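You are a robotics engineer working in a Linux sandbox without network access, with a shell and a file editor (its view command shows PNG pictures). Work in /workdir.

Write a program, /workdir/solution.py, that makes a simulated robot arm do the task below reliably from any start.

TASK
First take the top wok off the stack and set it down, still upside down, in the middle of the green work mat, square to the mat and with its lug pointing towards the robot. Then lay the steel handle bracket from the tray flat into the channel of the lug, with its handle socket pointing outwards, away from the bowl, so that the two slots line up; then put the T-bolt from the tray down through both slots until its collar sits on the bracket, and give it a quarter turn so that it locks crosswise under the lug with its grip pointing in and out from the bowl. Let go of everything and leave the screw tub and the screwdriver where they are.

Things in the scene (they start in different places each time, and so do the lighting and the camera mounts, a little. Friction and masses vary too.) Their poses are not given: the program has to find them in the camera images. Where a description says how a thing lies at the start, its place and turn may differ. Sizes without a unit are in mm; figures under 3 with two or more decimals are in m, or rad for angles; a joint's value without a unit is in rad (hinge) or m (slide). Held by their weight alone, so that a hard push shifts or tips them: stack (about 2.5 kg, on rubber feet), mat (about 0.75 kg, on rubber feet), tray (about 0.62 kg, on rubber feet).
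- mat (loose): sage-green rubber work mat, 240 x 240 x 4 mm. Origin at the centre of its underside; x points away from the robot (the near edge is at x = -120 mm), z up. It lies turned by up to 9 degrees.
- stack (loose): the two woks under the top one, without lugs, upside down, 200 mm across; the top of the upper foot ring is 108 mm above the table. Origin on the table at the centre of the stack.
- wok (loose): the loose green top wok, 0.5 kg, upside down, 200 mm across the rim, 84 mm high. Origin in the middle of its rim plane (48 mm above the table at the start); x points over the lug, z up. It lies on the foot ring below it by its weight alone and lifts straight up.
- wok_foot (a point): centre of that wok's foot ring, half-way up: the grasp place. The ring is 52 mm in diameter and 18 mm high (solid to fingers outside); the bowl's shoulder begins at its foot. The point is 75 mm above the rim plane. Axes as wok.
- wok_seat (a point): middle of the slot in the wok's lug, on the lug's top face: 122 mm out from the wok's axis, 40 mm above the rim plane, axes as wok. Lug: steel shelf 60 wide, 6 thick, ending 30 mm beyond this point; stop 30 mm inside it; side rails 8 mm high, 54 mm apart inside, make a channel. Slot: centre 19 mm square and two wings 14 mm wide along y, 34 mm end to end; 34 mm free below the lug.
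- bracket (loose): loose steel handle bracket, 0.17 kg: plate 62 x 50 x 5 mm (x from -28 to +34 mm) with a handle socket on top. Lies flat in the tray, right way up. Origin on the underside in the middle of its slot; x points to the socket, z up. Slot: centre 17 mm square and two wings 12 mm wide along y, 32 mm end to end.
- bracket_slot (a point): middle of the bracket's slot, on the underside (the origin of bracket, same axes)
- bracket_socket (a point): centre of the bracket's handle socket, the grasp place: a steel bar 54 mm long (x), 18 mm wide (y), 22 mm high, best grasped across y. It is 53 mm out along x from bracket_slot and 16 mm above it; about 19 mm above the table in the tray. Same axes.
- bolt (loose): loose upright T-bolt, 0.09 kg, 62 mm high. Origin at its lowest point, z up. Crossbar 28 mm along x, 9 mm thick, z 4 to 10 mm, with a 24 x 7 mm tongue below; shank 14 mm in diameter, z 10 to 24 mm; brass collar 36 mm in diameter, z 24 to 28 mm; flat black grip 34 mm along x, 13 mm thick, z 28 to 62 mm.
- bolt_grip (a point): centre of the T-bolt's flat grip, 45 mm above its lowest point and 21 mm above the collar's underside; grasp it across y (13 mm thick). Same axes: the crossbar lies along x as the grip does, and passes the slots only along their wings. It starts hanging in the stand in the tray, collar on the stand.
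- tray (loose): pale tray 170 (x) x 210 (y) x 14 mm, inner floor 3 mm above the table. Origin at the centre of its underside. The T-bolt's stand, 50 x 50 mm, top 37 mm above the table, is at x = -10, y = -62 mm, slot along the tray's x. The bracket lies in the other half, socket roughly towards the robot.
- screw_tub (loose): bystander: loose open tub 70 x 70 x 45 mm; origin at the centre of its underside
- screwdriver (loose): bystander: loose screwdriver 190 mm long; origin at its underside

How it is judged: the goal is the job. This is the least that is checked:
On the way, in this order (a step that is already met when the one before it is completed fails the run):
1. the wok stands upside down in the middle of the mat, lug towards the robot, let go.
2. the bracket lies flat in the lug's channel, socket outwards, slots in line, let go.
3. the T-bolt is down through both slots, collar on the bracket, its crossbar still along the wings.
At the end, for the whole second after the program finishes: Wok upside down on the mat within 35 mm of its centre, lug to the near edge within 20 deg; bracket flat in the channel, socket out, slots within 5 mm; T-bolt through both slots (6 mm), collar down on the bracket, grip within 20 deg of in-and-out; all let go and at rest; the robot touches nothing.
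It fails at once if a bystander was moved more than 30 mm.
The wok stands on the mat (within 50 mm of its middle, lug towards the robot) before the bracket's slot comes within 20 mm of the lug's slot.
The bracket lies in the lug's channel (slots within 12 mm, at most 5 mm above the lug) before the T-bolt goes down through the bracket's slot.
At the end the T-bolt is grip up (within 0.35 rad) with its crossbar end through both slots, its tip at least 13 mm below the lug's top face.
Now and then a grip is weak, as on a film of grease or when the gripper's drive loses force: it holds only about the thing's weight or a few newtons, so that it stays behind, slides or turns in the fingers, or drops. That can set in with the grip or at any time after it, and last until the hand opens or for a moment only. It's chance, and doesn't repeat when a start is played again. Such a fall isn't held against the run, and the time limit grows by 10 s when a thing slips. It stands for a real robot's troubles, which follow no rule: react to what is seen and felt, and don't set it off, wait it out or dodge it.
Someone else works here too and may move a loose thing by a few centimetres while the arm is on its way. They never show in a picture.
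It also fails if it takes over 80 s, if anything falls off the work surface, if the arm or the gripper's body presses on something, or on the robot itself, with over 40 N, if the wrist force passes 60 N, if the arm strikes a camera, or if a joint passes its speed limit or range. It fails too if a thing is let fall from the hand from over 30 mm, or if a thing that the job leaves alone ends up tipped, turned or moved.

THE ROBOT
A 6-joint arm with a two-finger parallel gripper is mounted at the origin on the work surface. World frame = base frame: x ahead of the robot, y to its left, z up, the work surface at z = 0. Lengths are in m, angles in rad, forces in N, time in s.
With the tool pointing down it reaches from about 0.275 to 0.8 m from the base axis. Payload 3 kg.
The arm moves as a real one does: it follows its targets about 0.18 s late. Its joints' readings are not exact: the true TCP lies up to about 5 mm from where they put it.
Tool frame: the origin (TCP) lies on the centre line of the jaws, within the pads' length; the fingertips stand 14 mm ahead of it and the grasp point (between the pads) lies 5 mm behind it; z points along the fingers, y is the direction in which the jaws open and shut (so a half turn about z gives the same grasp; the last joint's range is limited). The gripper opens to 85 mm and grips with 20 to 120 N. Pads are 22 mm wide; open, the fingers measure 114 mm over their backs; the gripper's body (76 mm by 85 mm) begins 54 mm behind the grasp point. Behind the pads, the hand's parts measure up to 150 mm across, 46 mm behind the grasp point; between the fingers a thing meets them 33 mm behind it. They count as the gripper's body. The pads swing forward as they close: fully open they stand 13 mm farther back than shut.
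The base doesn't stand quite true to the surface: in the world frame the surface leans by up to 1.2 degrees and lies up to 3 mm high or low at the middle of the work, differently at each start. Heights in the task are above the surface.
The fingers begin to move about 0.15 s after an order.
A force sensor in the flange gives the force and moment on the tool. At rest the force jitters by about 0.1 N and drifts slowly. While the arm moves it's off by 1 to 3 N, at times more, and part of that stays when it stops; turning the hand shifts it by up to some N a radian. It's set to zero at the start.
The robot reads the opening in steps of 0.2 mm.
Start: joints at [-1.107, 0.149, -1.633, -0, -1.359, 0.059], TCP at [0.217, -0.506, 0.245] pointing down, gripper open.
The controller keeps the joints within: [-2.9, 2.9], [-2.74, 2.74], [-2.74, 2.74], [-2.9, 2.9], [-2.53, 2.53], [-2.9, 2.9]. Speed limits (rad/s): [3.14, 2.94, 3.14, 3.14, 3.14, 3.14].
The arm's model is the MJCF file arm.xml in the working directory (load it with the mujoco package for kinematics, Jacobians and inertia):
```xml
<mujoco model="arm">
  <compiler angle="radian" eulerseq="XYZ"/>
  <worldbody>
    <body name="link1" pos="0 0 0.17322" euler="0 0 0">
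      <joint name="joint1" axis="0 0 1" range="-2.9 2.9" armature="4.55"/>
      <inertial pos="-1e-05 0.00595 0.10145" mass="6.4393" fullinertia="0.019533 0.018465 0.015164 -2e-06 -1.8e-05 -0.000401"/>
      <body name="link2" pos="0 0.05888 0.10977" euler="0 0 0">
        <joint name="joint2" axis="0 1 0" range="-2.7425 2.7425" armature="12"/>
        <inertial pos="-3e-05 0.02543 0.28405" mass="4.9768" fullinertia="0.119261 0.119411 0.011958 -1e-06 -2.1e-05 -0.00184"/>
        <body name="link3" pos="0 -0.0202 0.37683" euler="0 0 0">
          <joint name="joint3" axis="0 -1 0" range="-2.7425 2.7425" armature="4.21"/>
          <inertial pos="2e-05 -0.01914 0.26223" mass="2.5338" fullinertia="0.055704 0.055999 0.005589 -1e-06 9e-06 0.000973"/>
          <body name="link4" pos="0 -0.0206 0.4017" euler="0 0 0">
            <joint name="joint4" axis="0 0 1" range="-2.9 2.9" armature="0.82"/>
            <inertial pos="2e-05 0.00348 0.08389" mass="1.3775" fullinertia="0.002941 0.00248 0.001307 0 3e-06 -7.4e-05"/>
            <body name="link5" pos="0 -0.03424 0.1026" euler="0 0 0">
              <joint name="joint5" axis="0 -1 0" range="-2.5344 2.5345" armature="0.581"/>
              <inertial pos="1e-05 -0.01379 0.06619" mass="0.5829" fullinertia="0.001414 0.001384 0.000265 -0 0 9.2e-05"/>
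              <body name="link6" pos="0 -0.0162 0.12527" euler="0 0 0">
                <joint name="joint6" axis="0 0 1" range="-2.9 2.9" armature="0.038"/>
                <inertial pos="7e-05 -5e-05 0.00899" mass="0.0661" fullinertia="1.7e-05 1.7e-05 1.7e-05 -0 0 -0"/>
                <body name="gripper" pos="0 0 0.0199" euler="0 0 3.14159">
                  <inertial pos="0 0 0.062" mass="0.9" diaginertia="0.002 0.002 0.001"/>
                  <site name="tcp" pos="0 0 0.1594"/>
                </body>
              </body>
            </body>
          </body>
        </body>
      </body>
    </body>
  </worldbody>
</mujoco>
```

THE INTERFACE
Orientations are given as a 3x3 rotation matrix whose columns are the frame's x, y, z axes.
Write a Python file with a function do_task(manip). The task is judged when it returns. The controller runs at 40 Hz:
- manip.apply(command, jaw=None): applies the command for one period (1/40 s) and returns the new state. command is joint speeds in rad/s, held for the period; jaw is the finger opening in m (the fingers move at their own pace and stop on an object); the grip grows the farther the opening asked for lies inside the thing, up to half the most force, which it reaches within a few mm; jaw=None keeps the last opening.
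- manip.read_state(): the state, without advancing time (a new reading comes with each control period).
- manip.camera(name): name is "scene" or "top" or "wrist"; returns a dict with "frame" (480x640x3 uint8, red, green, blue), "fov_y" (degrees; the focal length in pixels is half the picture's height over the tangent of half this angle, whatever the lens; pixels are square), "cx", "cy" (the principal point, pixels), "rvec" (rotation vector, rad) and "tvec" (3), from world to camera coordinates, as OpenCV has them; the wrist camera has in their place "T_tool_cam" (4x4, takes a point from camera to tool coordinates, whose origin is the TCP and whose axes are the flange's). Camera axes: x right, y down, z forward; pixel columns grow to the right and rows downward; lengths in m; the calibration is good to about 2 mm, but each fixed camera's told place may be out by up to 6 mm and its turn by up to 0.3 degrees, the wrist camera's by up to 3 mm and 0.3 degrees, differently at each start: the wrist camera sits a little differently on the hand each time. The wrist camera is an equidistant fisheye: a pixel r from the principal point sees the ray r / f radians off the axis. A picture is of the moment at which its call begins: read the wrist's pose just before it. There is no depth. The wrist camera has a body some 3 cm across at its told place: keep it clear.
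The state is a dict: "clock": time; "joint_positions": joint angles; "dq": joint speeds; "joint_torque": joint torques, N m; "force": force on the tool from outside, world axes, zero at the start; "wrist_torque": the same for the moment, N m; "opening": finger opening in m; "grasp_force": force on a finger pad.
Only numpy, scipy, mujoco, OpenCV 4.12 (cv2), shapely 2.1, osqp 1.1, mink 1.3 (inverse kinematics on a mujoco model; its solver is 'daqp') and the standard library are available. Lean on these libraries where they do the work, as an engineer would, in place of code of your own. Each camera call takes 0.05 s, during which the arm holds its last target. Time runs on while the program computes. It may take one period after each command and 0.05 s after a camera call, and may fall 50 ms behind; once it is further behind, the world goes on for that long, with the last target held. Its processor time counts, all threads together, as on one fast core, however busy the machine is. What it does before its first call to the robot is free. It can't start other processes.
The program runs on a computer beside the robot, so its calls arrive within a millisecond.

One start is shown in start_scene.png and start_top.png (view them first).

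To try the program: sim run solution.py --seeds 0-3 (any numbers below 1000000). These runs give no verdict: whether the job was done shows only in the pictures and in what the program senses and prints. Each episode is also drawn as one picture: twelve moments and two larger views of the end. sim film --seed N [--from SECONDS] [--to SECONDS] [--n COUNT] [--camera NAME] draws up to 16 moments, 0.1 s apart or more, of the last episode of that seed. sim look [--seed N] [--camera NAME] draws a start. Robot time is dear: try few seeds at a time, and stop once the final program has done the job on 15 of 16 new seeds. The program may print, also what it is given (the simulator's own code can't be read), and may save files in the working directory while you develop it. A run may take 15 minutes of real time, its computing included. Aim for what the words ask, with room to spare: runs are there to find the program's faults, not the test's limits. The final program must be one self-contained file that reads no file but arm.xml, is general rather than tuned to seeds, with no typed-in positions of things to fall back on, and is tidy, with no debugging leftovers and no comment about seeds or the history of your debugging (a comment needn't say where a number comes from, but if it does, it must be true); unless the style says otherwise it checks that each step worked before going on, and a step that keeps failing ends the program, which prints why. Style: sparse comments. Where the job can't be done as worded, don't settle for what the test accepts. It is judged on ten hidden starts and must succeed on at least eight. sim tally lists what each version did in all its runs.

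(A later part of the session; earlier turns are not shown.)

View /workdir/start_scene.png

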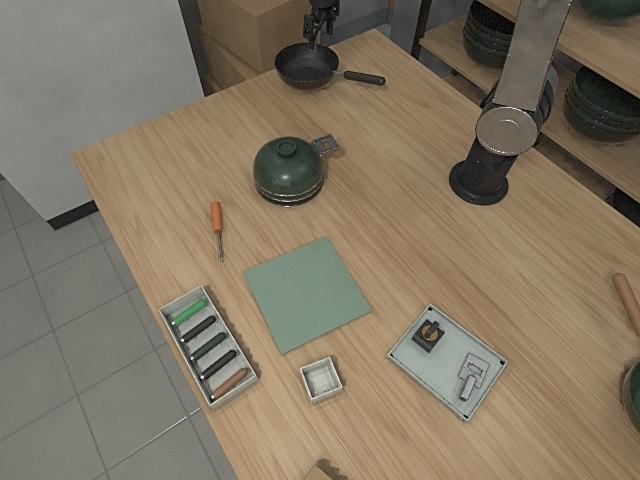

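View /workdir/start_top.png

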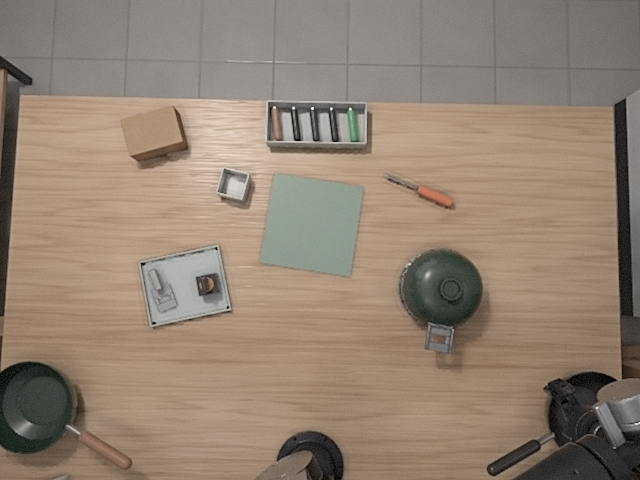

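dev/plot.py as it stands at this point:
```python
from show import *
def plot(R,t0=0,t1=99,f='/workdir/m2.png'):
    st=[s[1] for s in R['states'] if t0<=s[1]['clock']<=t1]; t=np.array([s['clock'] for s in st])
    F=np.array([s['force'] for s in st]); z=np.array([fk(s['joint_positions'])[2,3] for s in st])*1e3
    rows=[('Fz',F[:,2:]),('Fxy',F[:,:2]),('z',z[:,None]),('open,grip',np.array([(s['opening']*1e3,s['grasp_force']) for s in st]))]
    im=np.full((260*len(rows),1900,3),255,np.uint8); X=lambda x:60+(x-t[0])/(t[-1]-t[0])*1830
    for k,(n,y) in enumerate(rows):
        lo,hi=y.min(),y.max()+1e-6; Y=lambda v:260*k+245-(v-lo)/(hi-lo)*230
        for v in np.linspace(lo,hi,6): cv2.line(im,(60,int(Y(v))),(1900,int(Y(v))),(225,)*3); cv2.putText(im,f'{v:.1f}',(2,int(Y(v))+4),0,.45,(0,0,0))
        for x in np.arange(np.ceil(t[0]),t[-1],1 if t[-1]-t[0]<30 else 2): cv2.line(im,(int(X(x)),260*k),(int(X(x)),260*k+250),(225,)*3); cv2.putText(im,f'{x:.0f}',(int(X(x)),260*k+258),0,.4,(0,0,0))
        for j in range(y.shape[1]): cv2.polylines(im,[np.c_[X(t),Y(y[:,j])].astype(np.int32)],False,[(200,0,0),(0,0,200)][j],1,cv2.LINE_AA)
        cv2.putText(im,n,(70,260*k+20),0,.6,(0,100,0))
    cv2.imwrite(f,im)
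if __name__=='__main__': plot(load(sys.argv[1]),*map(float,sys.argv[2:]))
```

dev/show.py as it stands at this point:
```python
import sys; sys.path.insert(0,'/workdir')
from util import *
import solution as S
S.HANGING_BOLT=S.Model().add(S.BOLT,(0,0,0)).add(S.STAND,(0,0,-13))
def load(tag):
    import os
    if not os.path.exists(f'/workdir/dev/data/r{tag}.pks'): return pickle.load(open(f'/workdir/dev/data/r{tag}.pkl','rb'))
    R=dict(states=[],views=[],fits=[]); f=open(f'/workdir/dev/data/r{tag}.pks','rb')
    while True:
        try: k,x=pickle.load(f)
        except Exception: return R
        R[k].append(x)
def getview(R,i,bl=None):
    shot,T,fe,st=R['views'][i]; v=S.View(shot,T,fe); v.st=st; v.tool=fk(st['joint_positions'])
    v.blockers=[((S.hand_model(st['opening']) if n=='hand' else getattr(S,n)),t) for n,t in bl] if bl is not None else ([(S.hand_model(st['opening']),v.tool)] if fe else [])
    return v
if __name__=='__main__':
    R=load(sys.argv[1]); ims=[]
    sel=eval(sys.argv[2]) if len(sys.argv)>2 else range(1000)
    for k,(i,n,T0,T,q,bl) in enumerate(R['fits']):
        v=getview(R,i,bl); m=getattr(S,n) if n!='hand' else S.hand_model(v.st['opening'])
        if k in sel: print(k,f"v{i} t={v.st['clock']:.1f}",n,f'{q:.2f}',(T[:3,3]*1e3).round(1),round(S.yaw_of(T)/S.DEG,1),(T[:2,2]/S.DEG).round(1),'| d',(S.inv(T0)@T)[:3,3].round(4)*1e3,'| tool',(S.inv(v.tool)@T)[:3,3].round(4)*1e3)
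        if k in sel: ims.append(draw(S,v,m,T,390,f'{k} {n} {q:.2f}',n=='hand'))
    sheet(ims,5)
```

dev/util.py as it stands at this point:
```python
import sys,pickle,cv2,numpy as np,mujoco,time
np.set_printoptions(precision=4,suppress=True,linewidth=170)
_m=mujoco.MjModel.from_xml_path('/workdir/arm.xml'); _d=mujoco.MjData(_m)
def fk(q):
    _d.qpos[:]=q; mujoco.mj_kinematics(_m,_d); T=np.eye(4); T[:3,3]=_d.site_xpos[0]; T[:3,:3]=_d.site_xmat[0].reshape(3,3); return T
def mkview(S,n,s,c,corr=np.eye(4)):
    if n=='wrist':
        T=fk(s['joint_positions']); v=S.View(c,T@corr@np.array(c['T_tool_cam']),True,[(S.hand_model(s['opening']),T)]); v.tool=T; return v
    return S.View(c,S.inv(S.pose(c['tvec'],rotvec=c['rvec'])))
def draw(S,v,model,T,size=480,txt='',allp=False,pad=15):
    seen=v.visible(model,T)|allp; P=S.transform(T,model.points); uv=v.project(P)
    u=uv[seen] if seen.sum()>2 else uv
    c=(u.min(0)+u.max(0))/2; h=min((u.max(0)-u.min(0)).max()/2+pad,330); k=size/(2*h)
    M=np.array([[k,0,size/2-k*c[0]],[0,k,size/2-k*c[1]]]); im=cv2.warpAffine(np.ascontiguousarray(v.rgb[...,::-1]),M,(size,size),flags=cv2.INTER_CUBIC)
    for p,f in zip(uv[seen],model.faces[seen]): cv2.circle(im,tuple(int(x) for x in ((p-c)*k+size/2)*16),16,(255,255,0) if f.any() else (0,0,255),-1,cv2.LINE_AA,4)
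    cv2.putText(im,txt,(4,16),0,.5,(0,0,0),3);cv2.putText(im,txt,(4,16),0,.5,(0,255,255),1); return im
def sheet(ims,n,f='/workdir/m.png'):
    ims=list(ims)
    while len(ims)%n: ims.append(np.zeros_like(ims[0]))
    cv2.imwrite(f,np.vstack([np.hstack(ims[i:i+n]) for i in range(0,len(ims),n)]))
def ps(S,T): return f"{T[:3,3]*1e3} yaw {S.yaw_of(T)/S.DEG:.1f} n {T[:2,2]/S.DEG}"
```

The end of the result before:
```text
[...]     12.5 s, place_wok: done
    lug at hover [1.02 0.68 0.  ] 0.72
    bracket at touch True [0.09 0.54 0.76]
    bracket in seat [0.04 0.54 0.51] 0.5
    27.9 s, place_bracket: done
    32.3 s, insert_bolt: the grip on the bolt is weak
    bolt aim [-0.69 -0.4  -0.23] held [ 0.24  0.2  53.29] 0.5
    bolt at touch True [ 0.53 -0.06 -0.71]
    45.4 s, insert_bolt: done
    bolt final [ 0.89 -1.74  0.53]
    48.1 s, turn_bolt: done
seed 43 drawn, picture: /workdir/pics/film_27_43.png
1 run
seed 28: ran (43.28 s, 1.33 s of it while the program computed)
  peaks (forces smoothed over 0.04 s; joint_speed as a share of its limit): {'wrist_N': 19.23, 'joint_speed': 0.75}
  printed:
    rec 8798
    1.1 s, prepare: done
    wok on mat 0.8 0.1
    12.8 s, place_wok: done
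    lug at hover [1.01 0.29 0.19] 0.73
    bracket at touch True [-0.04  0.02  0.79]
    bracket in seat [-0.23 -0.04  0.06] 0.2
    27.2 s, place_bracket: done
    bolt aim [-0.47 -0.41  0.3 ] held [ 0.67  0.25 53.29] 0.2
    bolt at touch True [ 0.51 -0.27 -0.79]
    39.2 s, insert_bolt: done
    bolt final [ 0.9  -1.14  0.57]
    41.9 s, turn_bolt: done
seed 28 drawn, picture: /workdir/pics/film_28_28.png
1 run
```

```bash
cd /workdir && sim film --seed 23 --from 15 --to 22 --n 12 --camera wrist; cd dev; python plot.py 4355 14 44; cp ../m2.png ../m3.png; python plot.py 1798 14 49; python - <<'E'
from show import *
for tag in ('4355','1798','8798'):
    R=load(tag); print(tag,' '.join(f'{f[1][:3]}{f[4]:.2f}' for f in R['fits']))
E
```

View /workdir/pics/part_5_23.png

View /workdir/m2.png

```text
picture: /workdir/pics/part_5_23.png
4355 MAT0.89 TRA0.76 FAR0.78 han0.98 LUG0.87 WOK0.87 LUG0.87 WOK0.85 WOK0.83 WOK0.82 MAT0.90 LUG0.87 WOK0.86 MAT0.86 TRA0.90 BRA0.84 BRA0.78 BRA0.85 BRA0.85 LUG0.87 BRA0.89 LUG0.73 BRA0.88 BOL0.88 BOL0.80 STA0.96 BOL0.55 BOL0.56 BOL0.53 BOL0.54 BOL0.46 BOL0.46 BOL0.49 BOL0.53 BOL0.55 BOL0.39 BOL0.42 BOL0.35 BOL0.79 BRA0.90 BOL0.74 BRA0.74 BOL0.76 BRA0.79
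1798 MAT0.90 TRA0.76 FAR0.67 han0.99 LUG0.87 WOK0.83 LUG0.87 WOK0.85 WOK0.82 WOK0.83 MAT0.92 LUG0.87 WOK0.84 MAT0.86 TRA0.93 BRA0.66 BRA0.72 BRA0.85 BRA0.87 LUG0.83 BRA0.79 LUG0.72 BRA0.81 BOL0.87 BOL0.78 STA0.94 BOL0.89 BOL0.79 STA0.92 BOL0.78 BOL0.78 BRA0.92 BOL0.74 BRA0.81 BOL0.70 BRA0.82
8798 MAT0.89 TRA0.82 FAR0.81 han0.98 LUG0.86 WOK0.84 LUG0.85 WOK0.82 WOK0.74 WOK0.76 MAT0.92 LUG0.83 WOK0.80 MAT0.85 TRA0.85 BRA0.77 BRA0.81 BRA0.89 BRA0.85 LUG0.92 BRA0.89 LUG0.73 BRA0.80 BOL0.85 BOL0.78 STA0.96 BOL0.60 BOL0.71 BOL0.55 BOL0.67 BOL0.62 BOL0.61 BOL0.58 BOL0.51 BOL0.53 BOL0.44 BOL0.33 BOL0.37 BOL0.84 BRA0.90 BOL0.78 BRA0.73 BOL0.77 BRA0.45 BRA0.76
```

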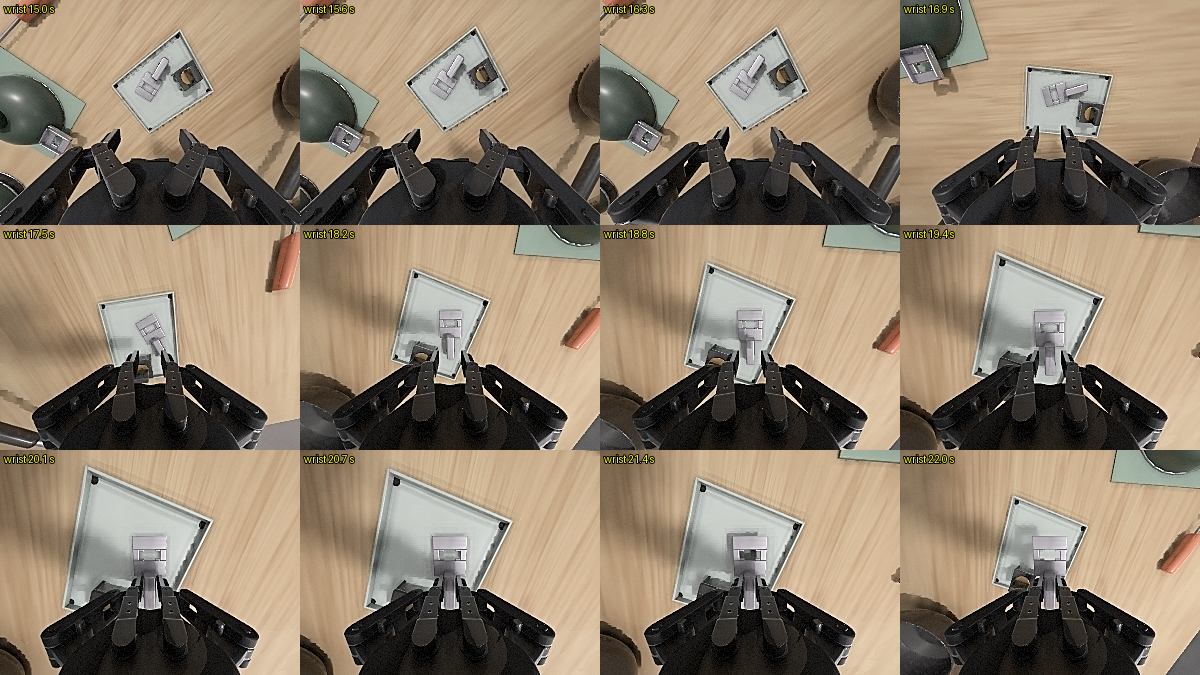

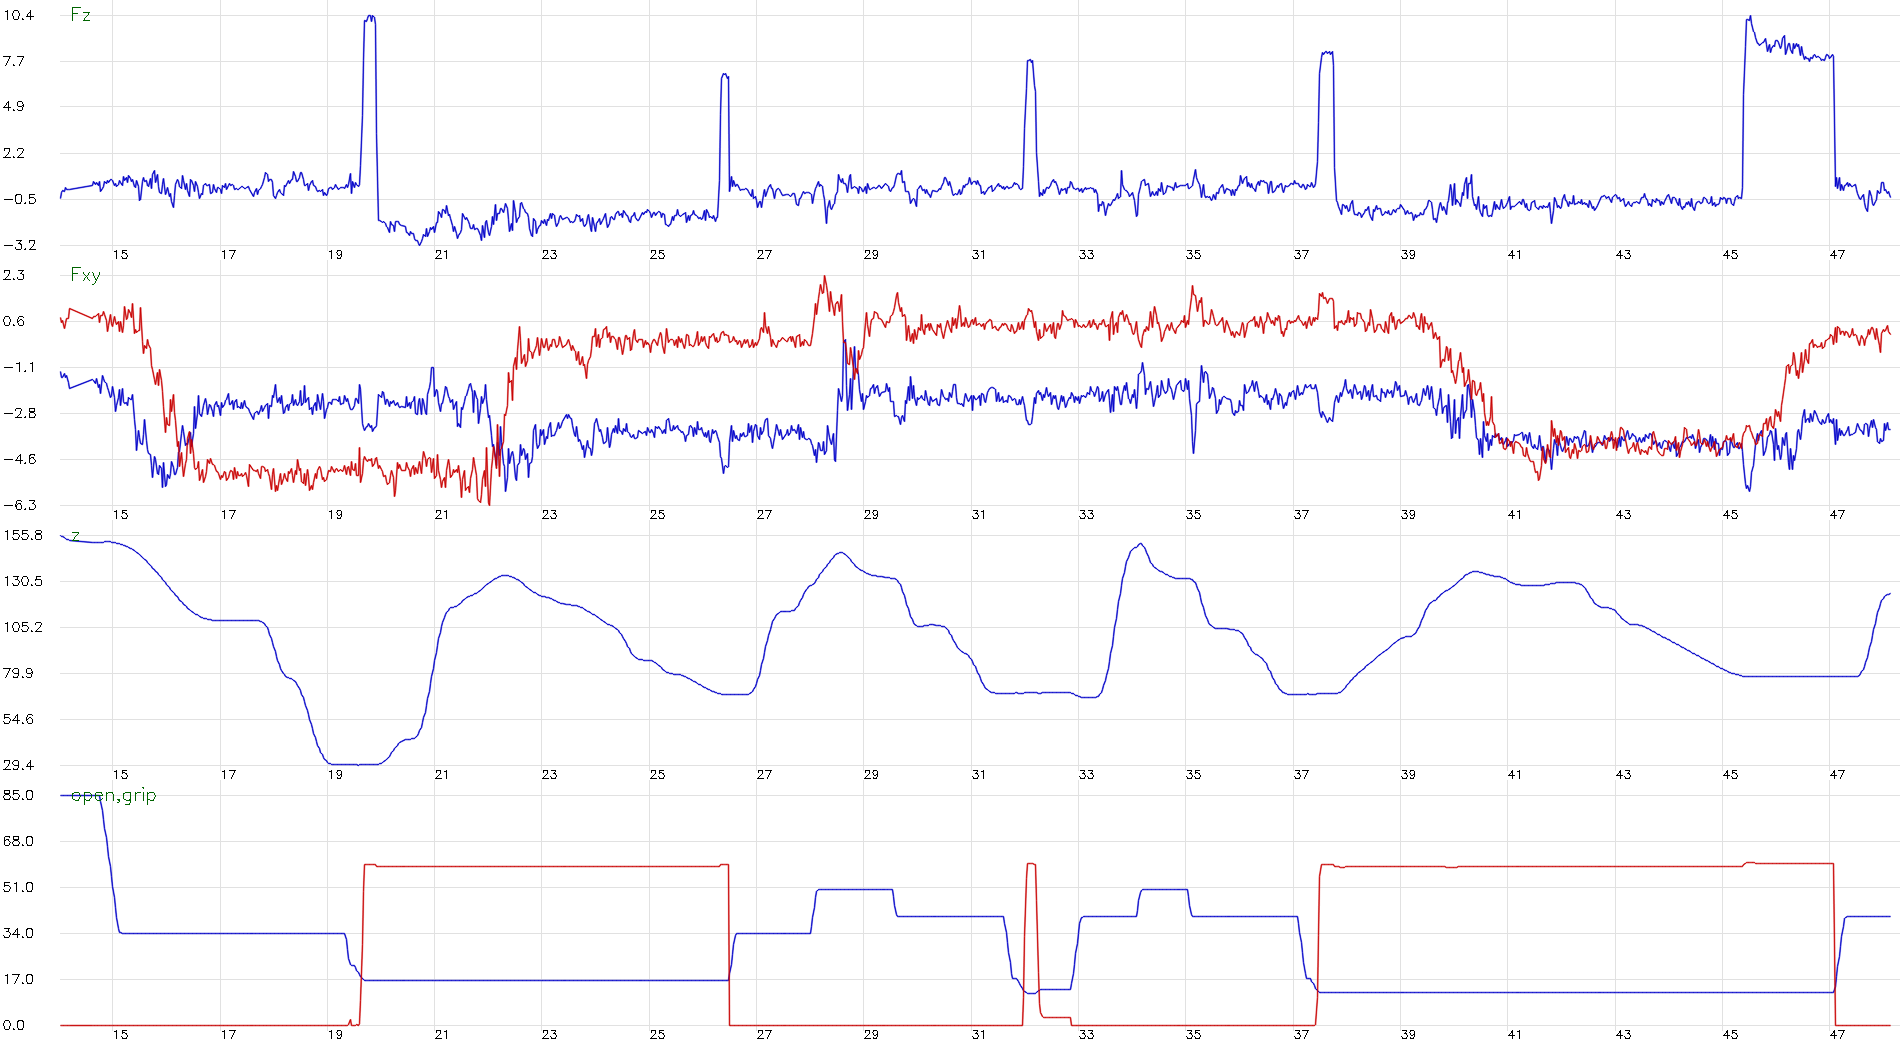

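```bash
cd /workdir && md5sum solution.py && sim run solution.py --seeds 100-103 2>&1
```

```text
adfc1b052e1bad2903ce6424df4908b9  solution.py
seed 100: ran (43.04 s, 1.79 s of it while the program computed)
  peaks (forces smoothed over 0.04 s; joint_speed as a share of its limit): {'wrist_N': 21.21, 'joint_speed': 0.72}
  printed:
    1.1 s, prepare: done
    13.3 s, place_wok: done
    27.1 s, place_bracket: done
    38.9 s, insert_bolt: done
    41.6 s, turn_bolt: done
seed 101: ran (41.8 s, 1.62 s of it while the program computed)
  peaks (forces smoothed over 0.04 s; joint_speed as a share of its limit): {'wrist_N': 27.09, 'joint_speed': 0.73}
  printed:
    1.4 s, prepare: done
    12.4 s, place_wok: done
    26.4 s, place_bracket: done
    37.8 s, insert_bolt: done
    40.5 s, turn_bolt: done
seed 102: ran (41.27 s, 1.44 s of it while the program computed)
  peaks (forces smoothed over 0.04 s; joint_speed as a share of its limit): {'wrist_N': 22.95, 'joint_speed': 0.72}; upsets: ['mat was moved 26 mm at 2.5 s']
  printed:
    1.1 s, prepare: done
    13.3 s, place_wok: done
    25.7 s, place_bracket: done
    37.2 s, insert_bolt: done
    39.9 s, turn_bolt: done
seed 103: ran (41.48 s, 1.73 s of it while the program computed)
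  peaks (forces smoothed over 0.04 s; joint_speed as a share of its limit): {'wrist_N': 23.15, 'joint_speed': 0.72}; upsets: ['mat was moved 18 mm at 7.5 s']
  printed:
    1.1 s, prepare: done
    12.1 s, place_wok: done
    25.5 s, place_bracket: done
    37.4 s, insert_bolt: done
    40.1 s, turn_bolt: done
seed 100 drawn, picture: /workdir/pics/film_32_100.png
seed 101 drawn, picture: /workdir/pics/film_32_101.png
seed 102 drawn, picture: /workdir/pics/film_32_102.png
seed 103 drawn, picture: /workdir/pics/film_32_103.png
4 run
```

```bash
cd /workdir && cat > dev/ends.py <<'E'
import sys,glob,cv2,numpy as np
rows=[]
for s in sys.argv[1:]:
    f=max(glob.glob(f'/workdir/pics/film_*_{s}.png'),key=lambda p:int(p.split('_')[1])); im=cv2.imread(f)[675:]
    a=np.hstack([cv2.resize(im[0:340,130:470],(450,450),interpolation=cv2.INTER_CUBIC),cv2.resize(im[70:330,680:1120],(545,322)).copy().__array__().repeat(1,0)[:322] if 0 else cv2.copyMakeBorder(cv2.resize(im[70:330,680:1120],(545,322)),64,64,0,0,0)])
    cv2.putText(a,s,(460,40),0,1,(0,255,255),2); rows.append(a)
if len(rows)%2: rows.append(rows[0]*0)
cv2.imwrite('/workdir/m.png',np.vstack([np.hstack(rows[i:i+2]) for i in range(0,len(rows),2)]))
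E
python dev/ends.py 100 101 102 103
```

View /workdir/m.png

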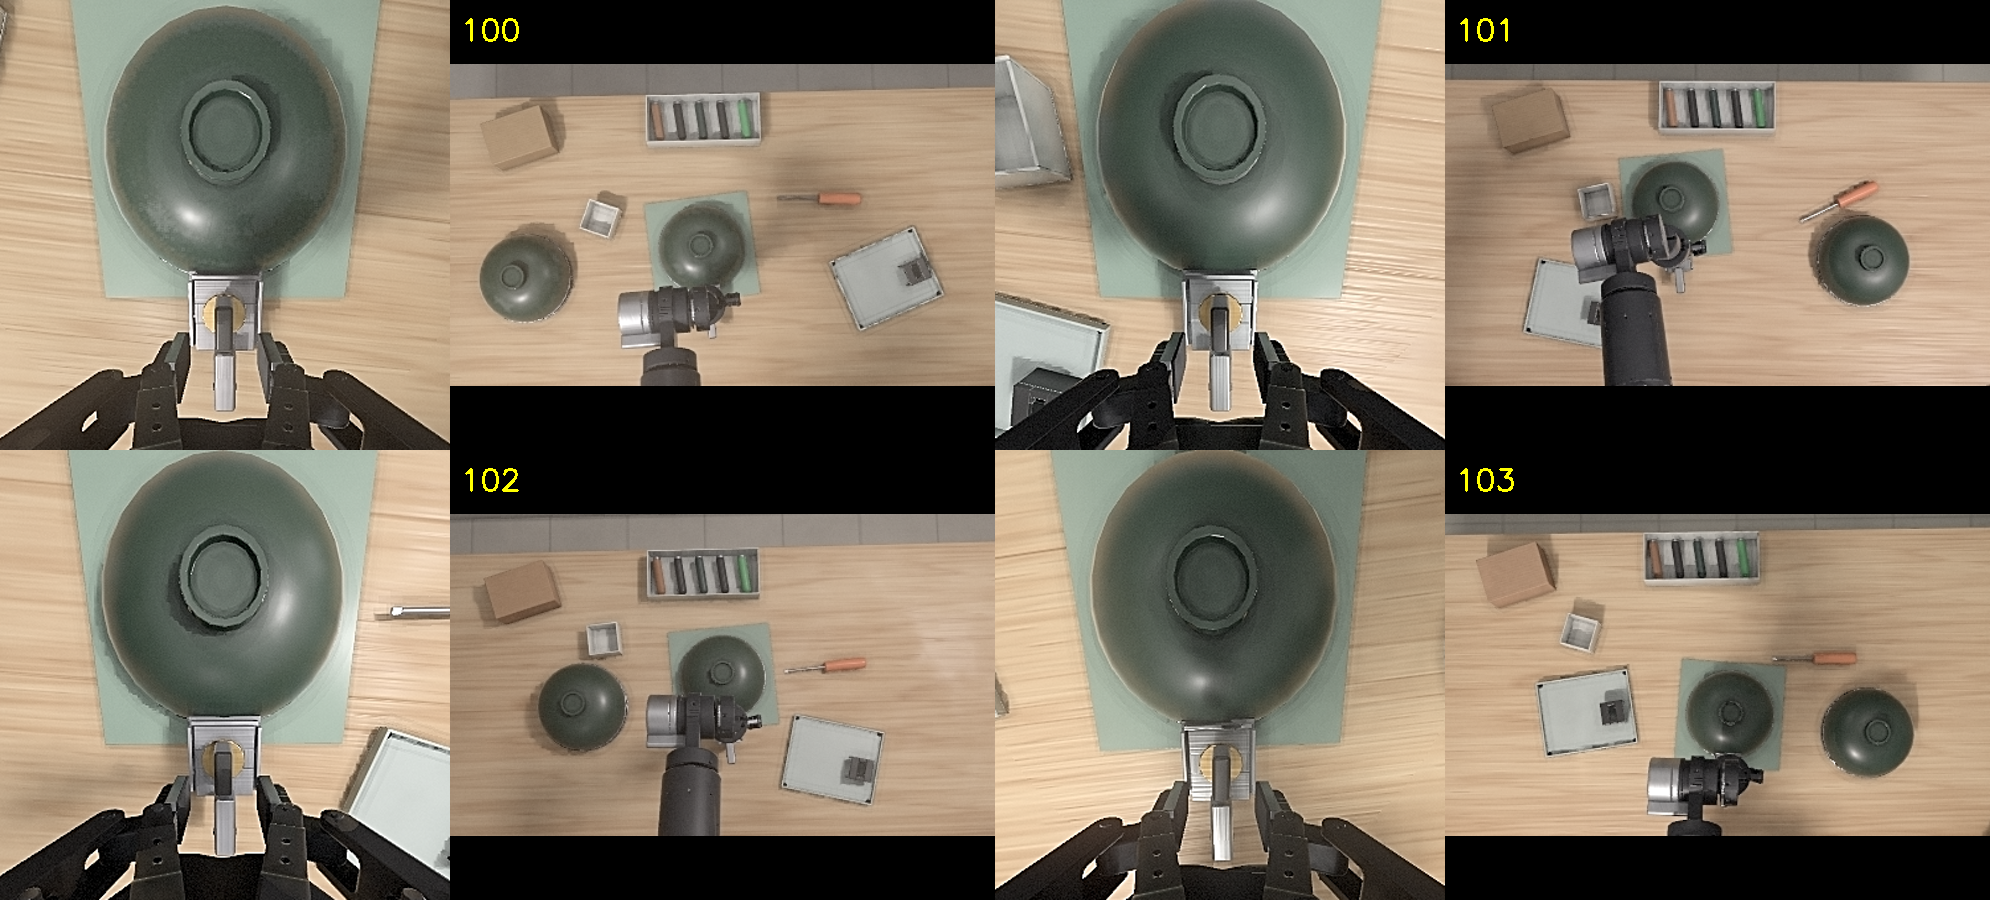

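```bash
cd /workdir && sim run solution.py --seeds 104-107 2>&1 | grep -v drawn; python dev/ends.py 104 105 106 107
```

View /workdir/m.png

```text
seed 104: ran (41.33 s, 1.33 s of it while the program computed)
  peaks (forces smoothed over 0.04 s; joint_speed as a share of its limit): {'wrist_N': 27.39, 'joint_speed': 0.72}
  printed:
    1.1 s, prepare: done
    12.9 s, place_wok: done
    25.4 s, place_bracket: done
    37.3 s, insert_bolt: done
    40.0 s, turn_bolt: done
seed 105: ran (73.41 s, 1.43 s of it while the program computed)
  peaks (forces smoothed over 0.04 s; joint_speed as a share of its limit): {'wrist_N': 26.76, 'joint_speed': 0.76}; upsets: ['mat was moved 29 mm at 9.0 s']
  printed:
    1.0 s, prepare: done
    13.0 s, place_wok: done
    28.4 s, place_bracket: done
    52.1 s, insert_bolt: the bolt will not go through the slots
    69.4 s, insert_bolt: done
    72.1 s, turn_bolt: done
seed 106: ran (77.97 s, 2.72 s of it while the program computed)
  peaks (forces smoothed over 0.04 s; joint_speed as a share of its limit): {'wrist_N': 27.04, 'joint_speed': 0.76}
  printed:
    1.1 s, prepare: done
    11.8 s, place_wok: done
    18.8 s, place_bracket: the bracket slides in the fingers
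    36.5 s, place_bracket: done
    56.5 s, insert_bolt: the bolt will not go through the slots
    73.9 s, insert_bolt: done
    76.6 s, turn_bolt: done
seed 107: ran (43.74 s, 1.17 s of it while the program computed)
  peaks (forces smoothed over 0.04 s; joint_speed as a share of its limit): {'wrist_N': 26.45, 'joint_speed': 0.76}
  printed:
    1.0 s, prepare: done
    12.9 s, place_wok: done
    28.1 s, place_bracket: done
    39.7 s, insert_bolt: done
    42.4 s, turn_bolt: done
4 run
```

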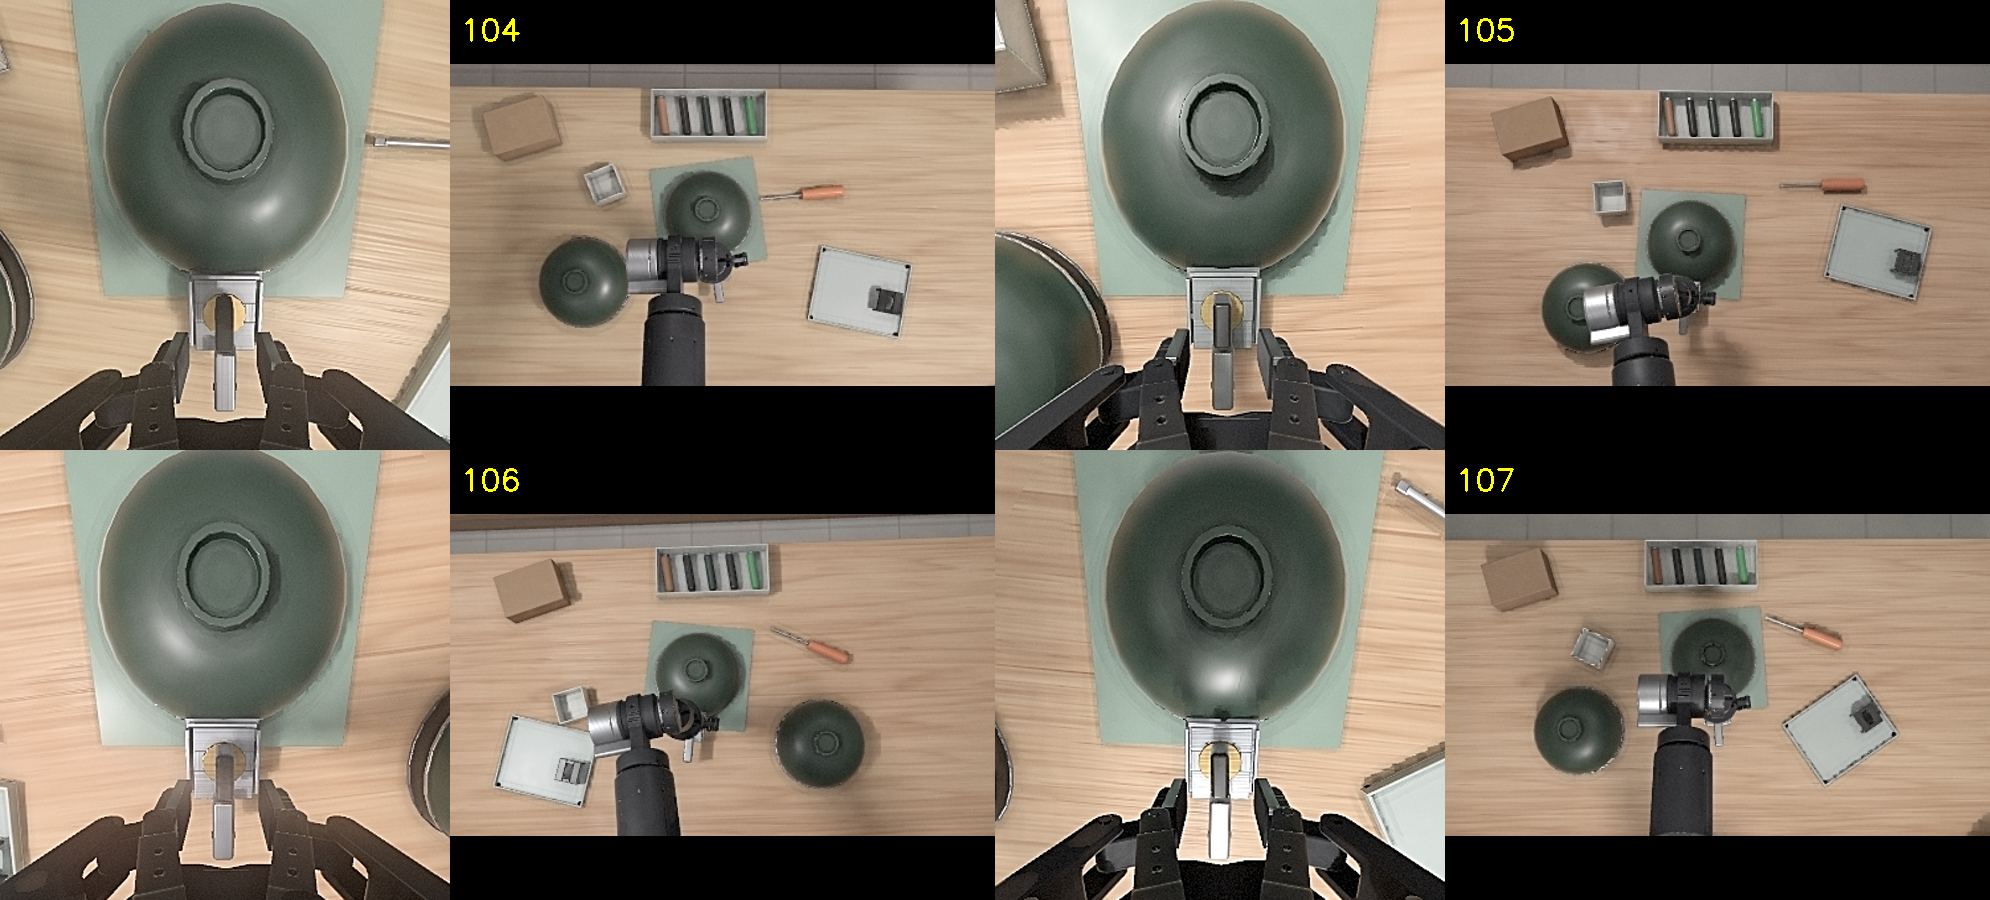

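```bash
cd /workdir && sim film --seed 105 --from 33 --to 52 --n 16 --camera wrist; sim film --seed 106 --from 41 --to 56 --n 16 --camera wrist
```

View /workdir/pics/part_6_105.png

View /workdir/pics/part_7_106.png

```text
picture: /workdir/pics/part_6_105.png
picture: /workdir/pics/part_7_106.png
```

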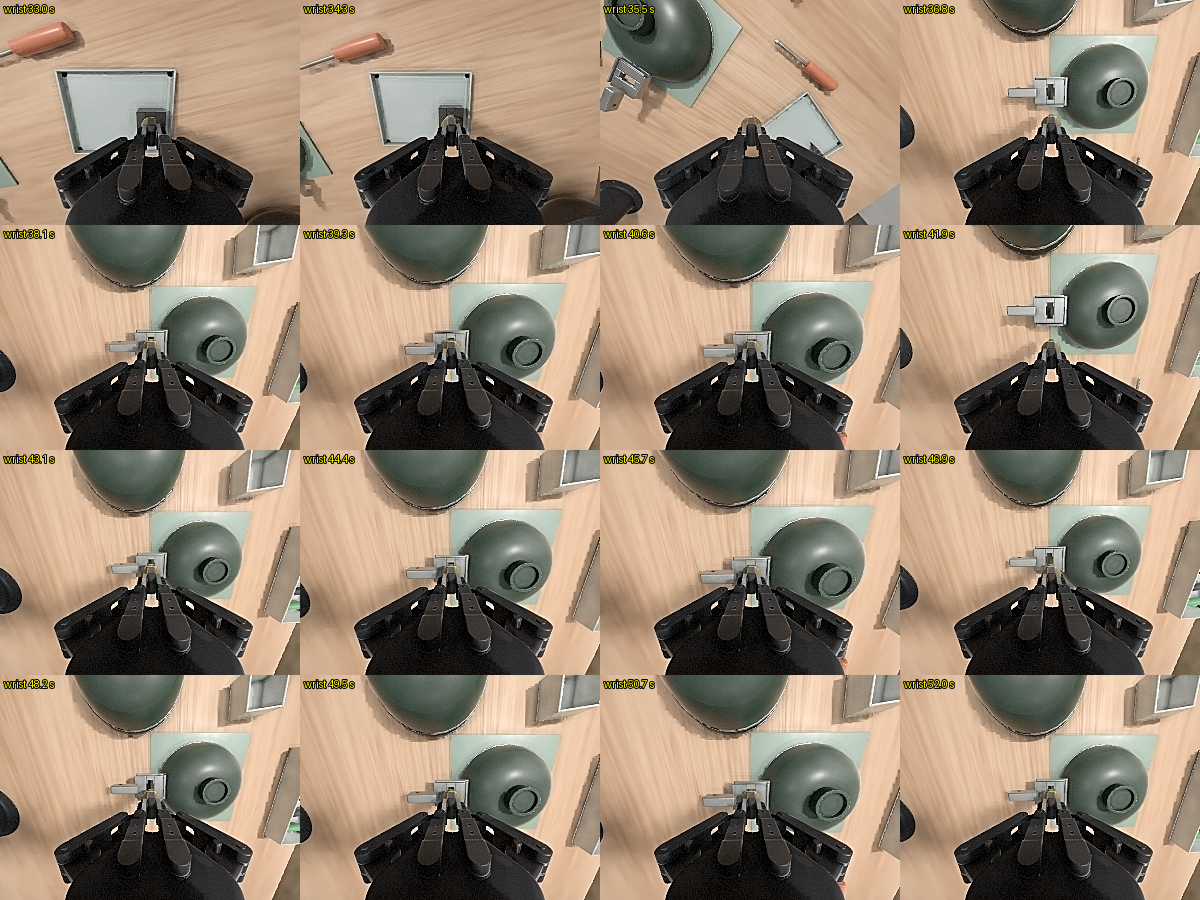

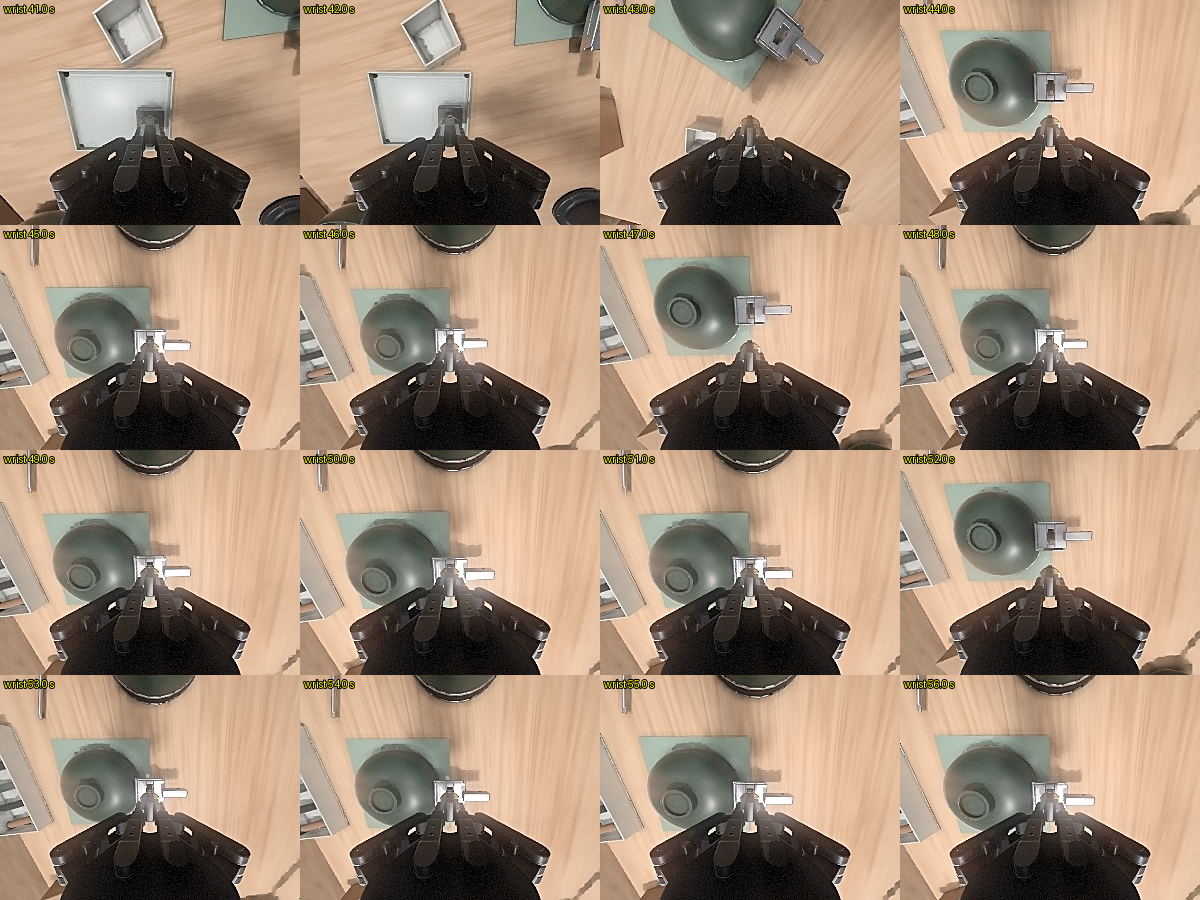

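```bash
cd /workdir && sim run dev/rec.py --seeds 105-106 2>&1 | grep -v drawn
```

```text
seed 105: ran (45.72 s, 2.29 s of it while the program computed)
  peaks (forces smoothed over 0.04 s; joint_speed as a share of its limit): {'wrist_N': 27.65, 'joint_speed': 0.76}; upsets: ['mat was moved 29 mm at 9.4 s']
  printed:
    rec 0738
    1.3 s, prepare: done
    wok on mat 0.5 0.2
    13.8 s, place_wok: done
    lug at hover [0.29 0.57 0.49] 0.77
    bracket at touch True [-0.29  0.02  1.25]
    bracket in seat [-0.41 -0.08  0.01] 0.0
    29.2 s, place_bracket: done
    bolt aim [-0.02 -0.24  0.12] held [-0.14 -0.11 53.35] 1.3
    bolt at touch True [ 0.45  0.21 -0.77]
    41.7 s, insert_bolt: done
    bolt final [ 1.34 -1.22  1.04]
    44.4 s, turn_bolt: done
seed 106: ran (45.03 s, 1.63 s of it while the program computed)
  peaks (forces smoothed over 0.04 s; joint_speed as a share of its limit): {'wrist_N': 28.08, 'joint_speed': 0.74}
  printed:
    rec 7510
    1.1 s, prepare: done
    wok on mat 0.8 0.2
    11.7 s, place_wok: done
    lug at hover [ 0.01 -0.32 -0.1 ] 0.79
    bracket at touch True [-0.6  -0.16  0.43]
    bracket in seat [-0.72 -0.3   0.08] 0.0
    25.6 s, place_bracket: done
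    bolt aim [ 0.35 -1.03  4.52] held [-0.65 -0.3  57.34] 0.8
    bolt aim [ 0.66 -0.14  0.39] held [-0.89 -0.21 57.36] 1.5
    bolt at touch True [ 0.49 -0.1  -5.  ]
    41.0 s, insert_bolt: done
    bolt final [ 2.22 -1.54  2.08]
    43.7 s, turn_bolt: done
2 run
```

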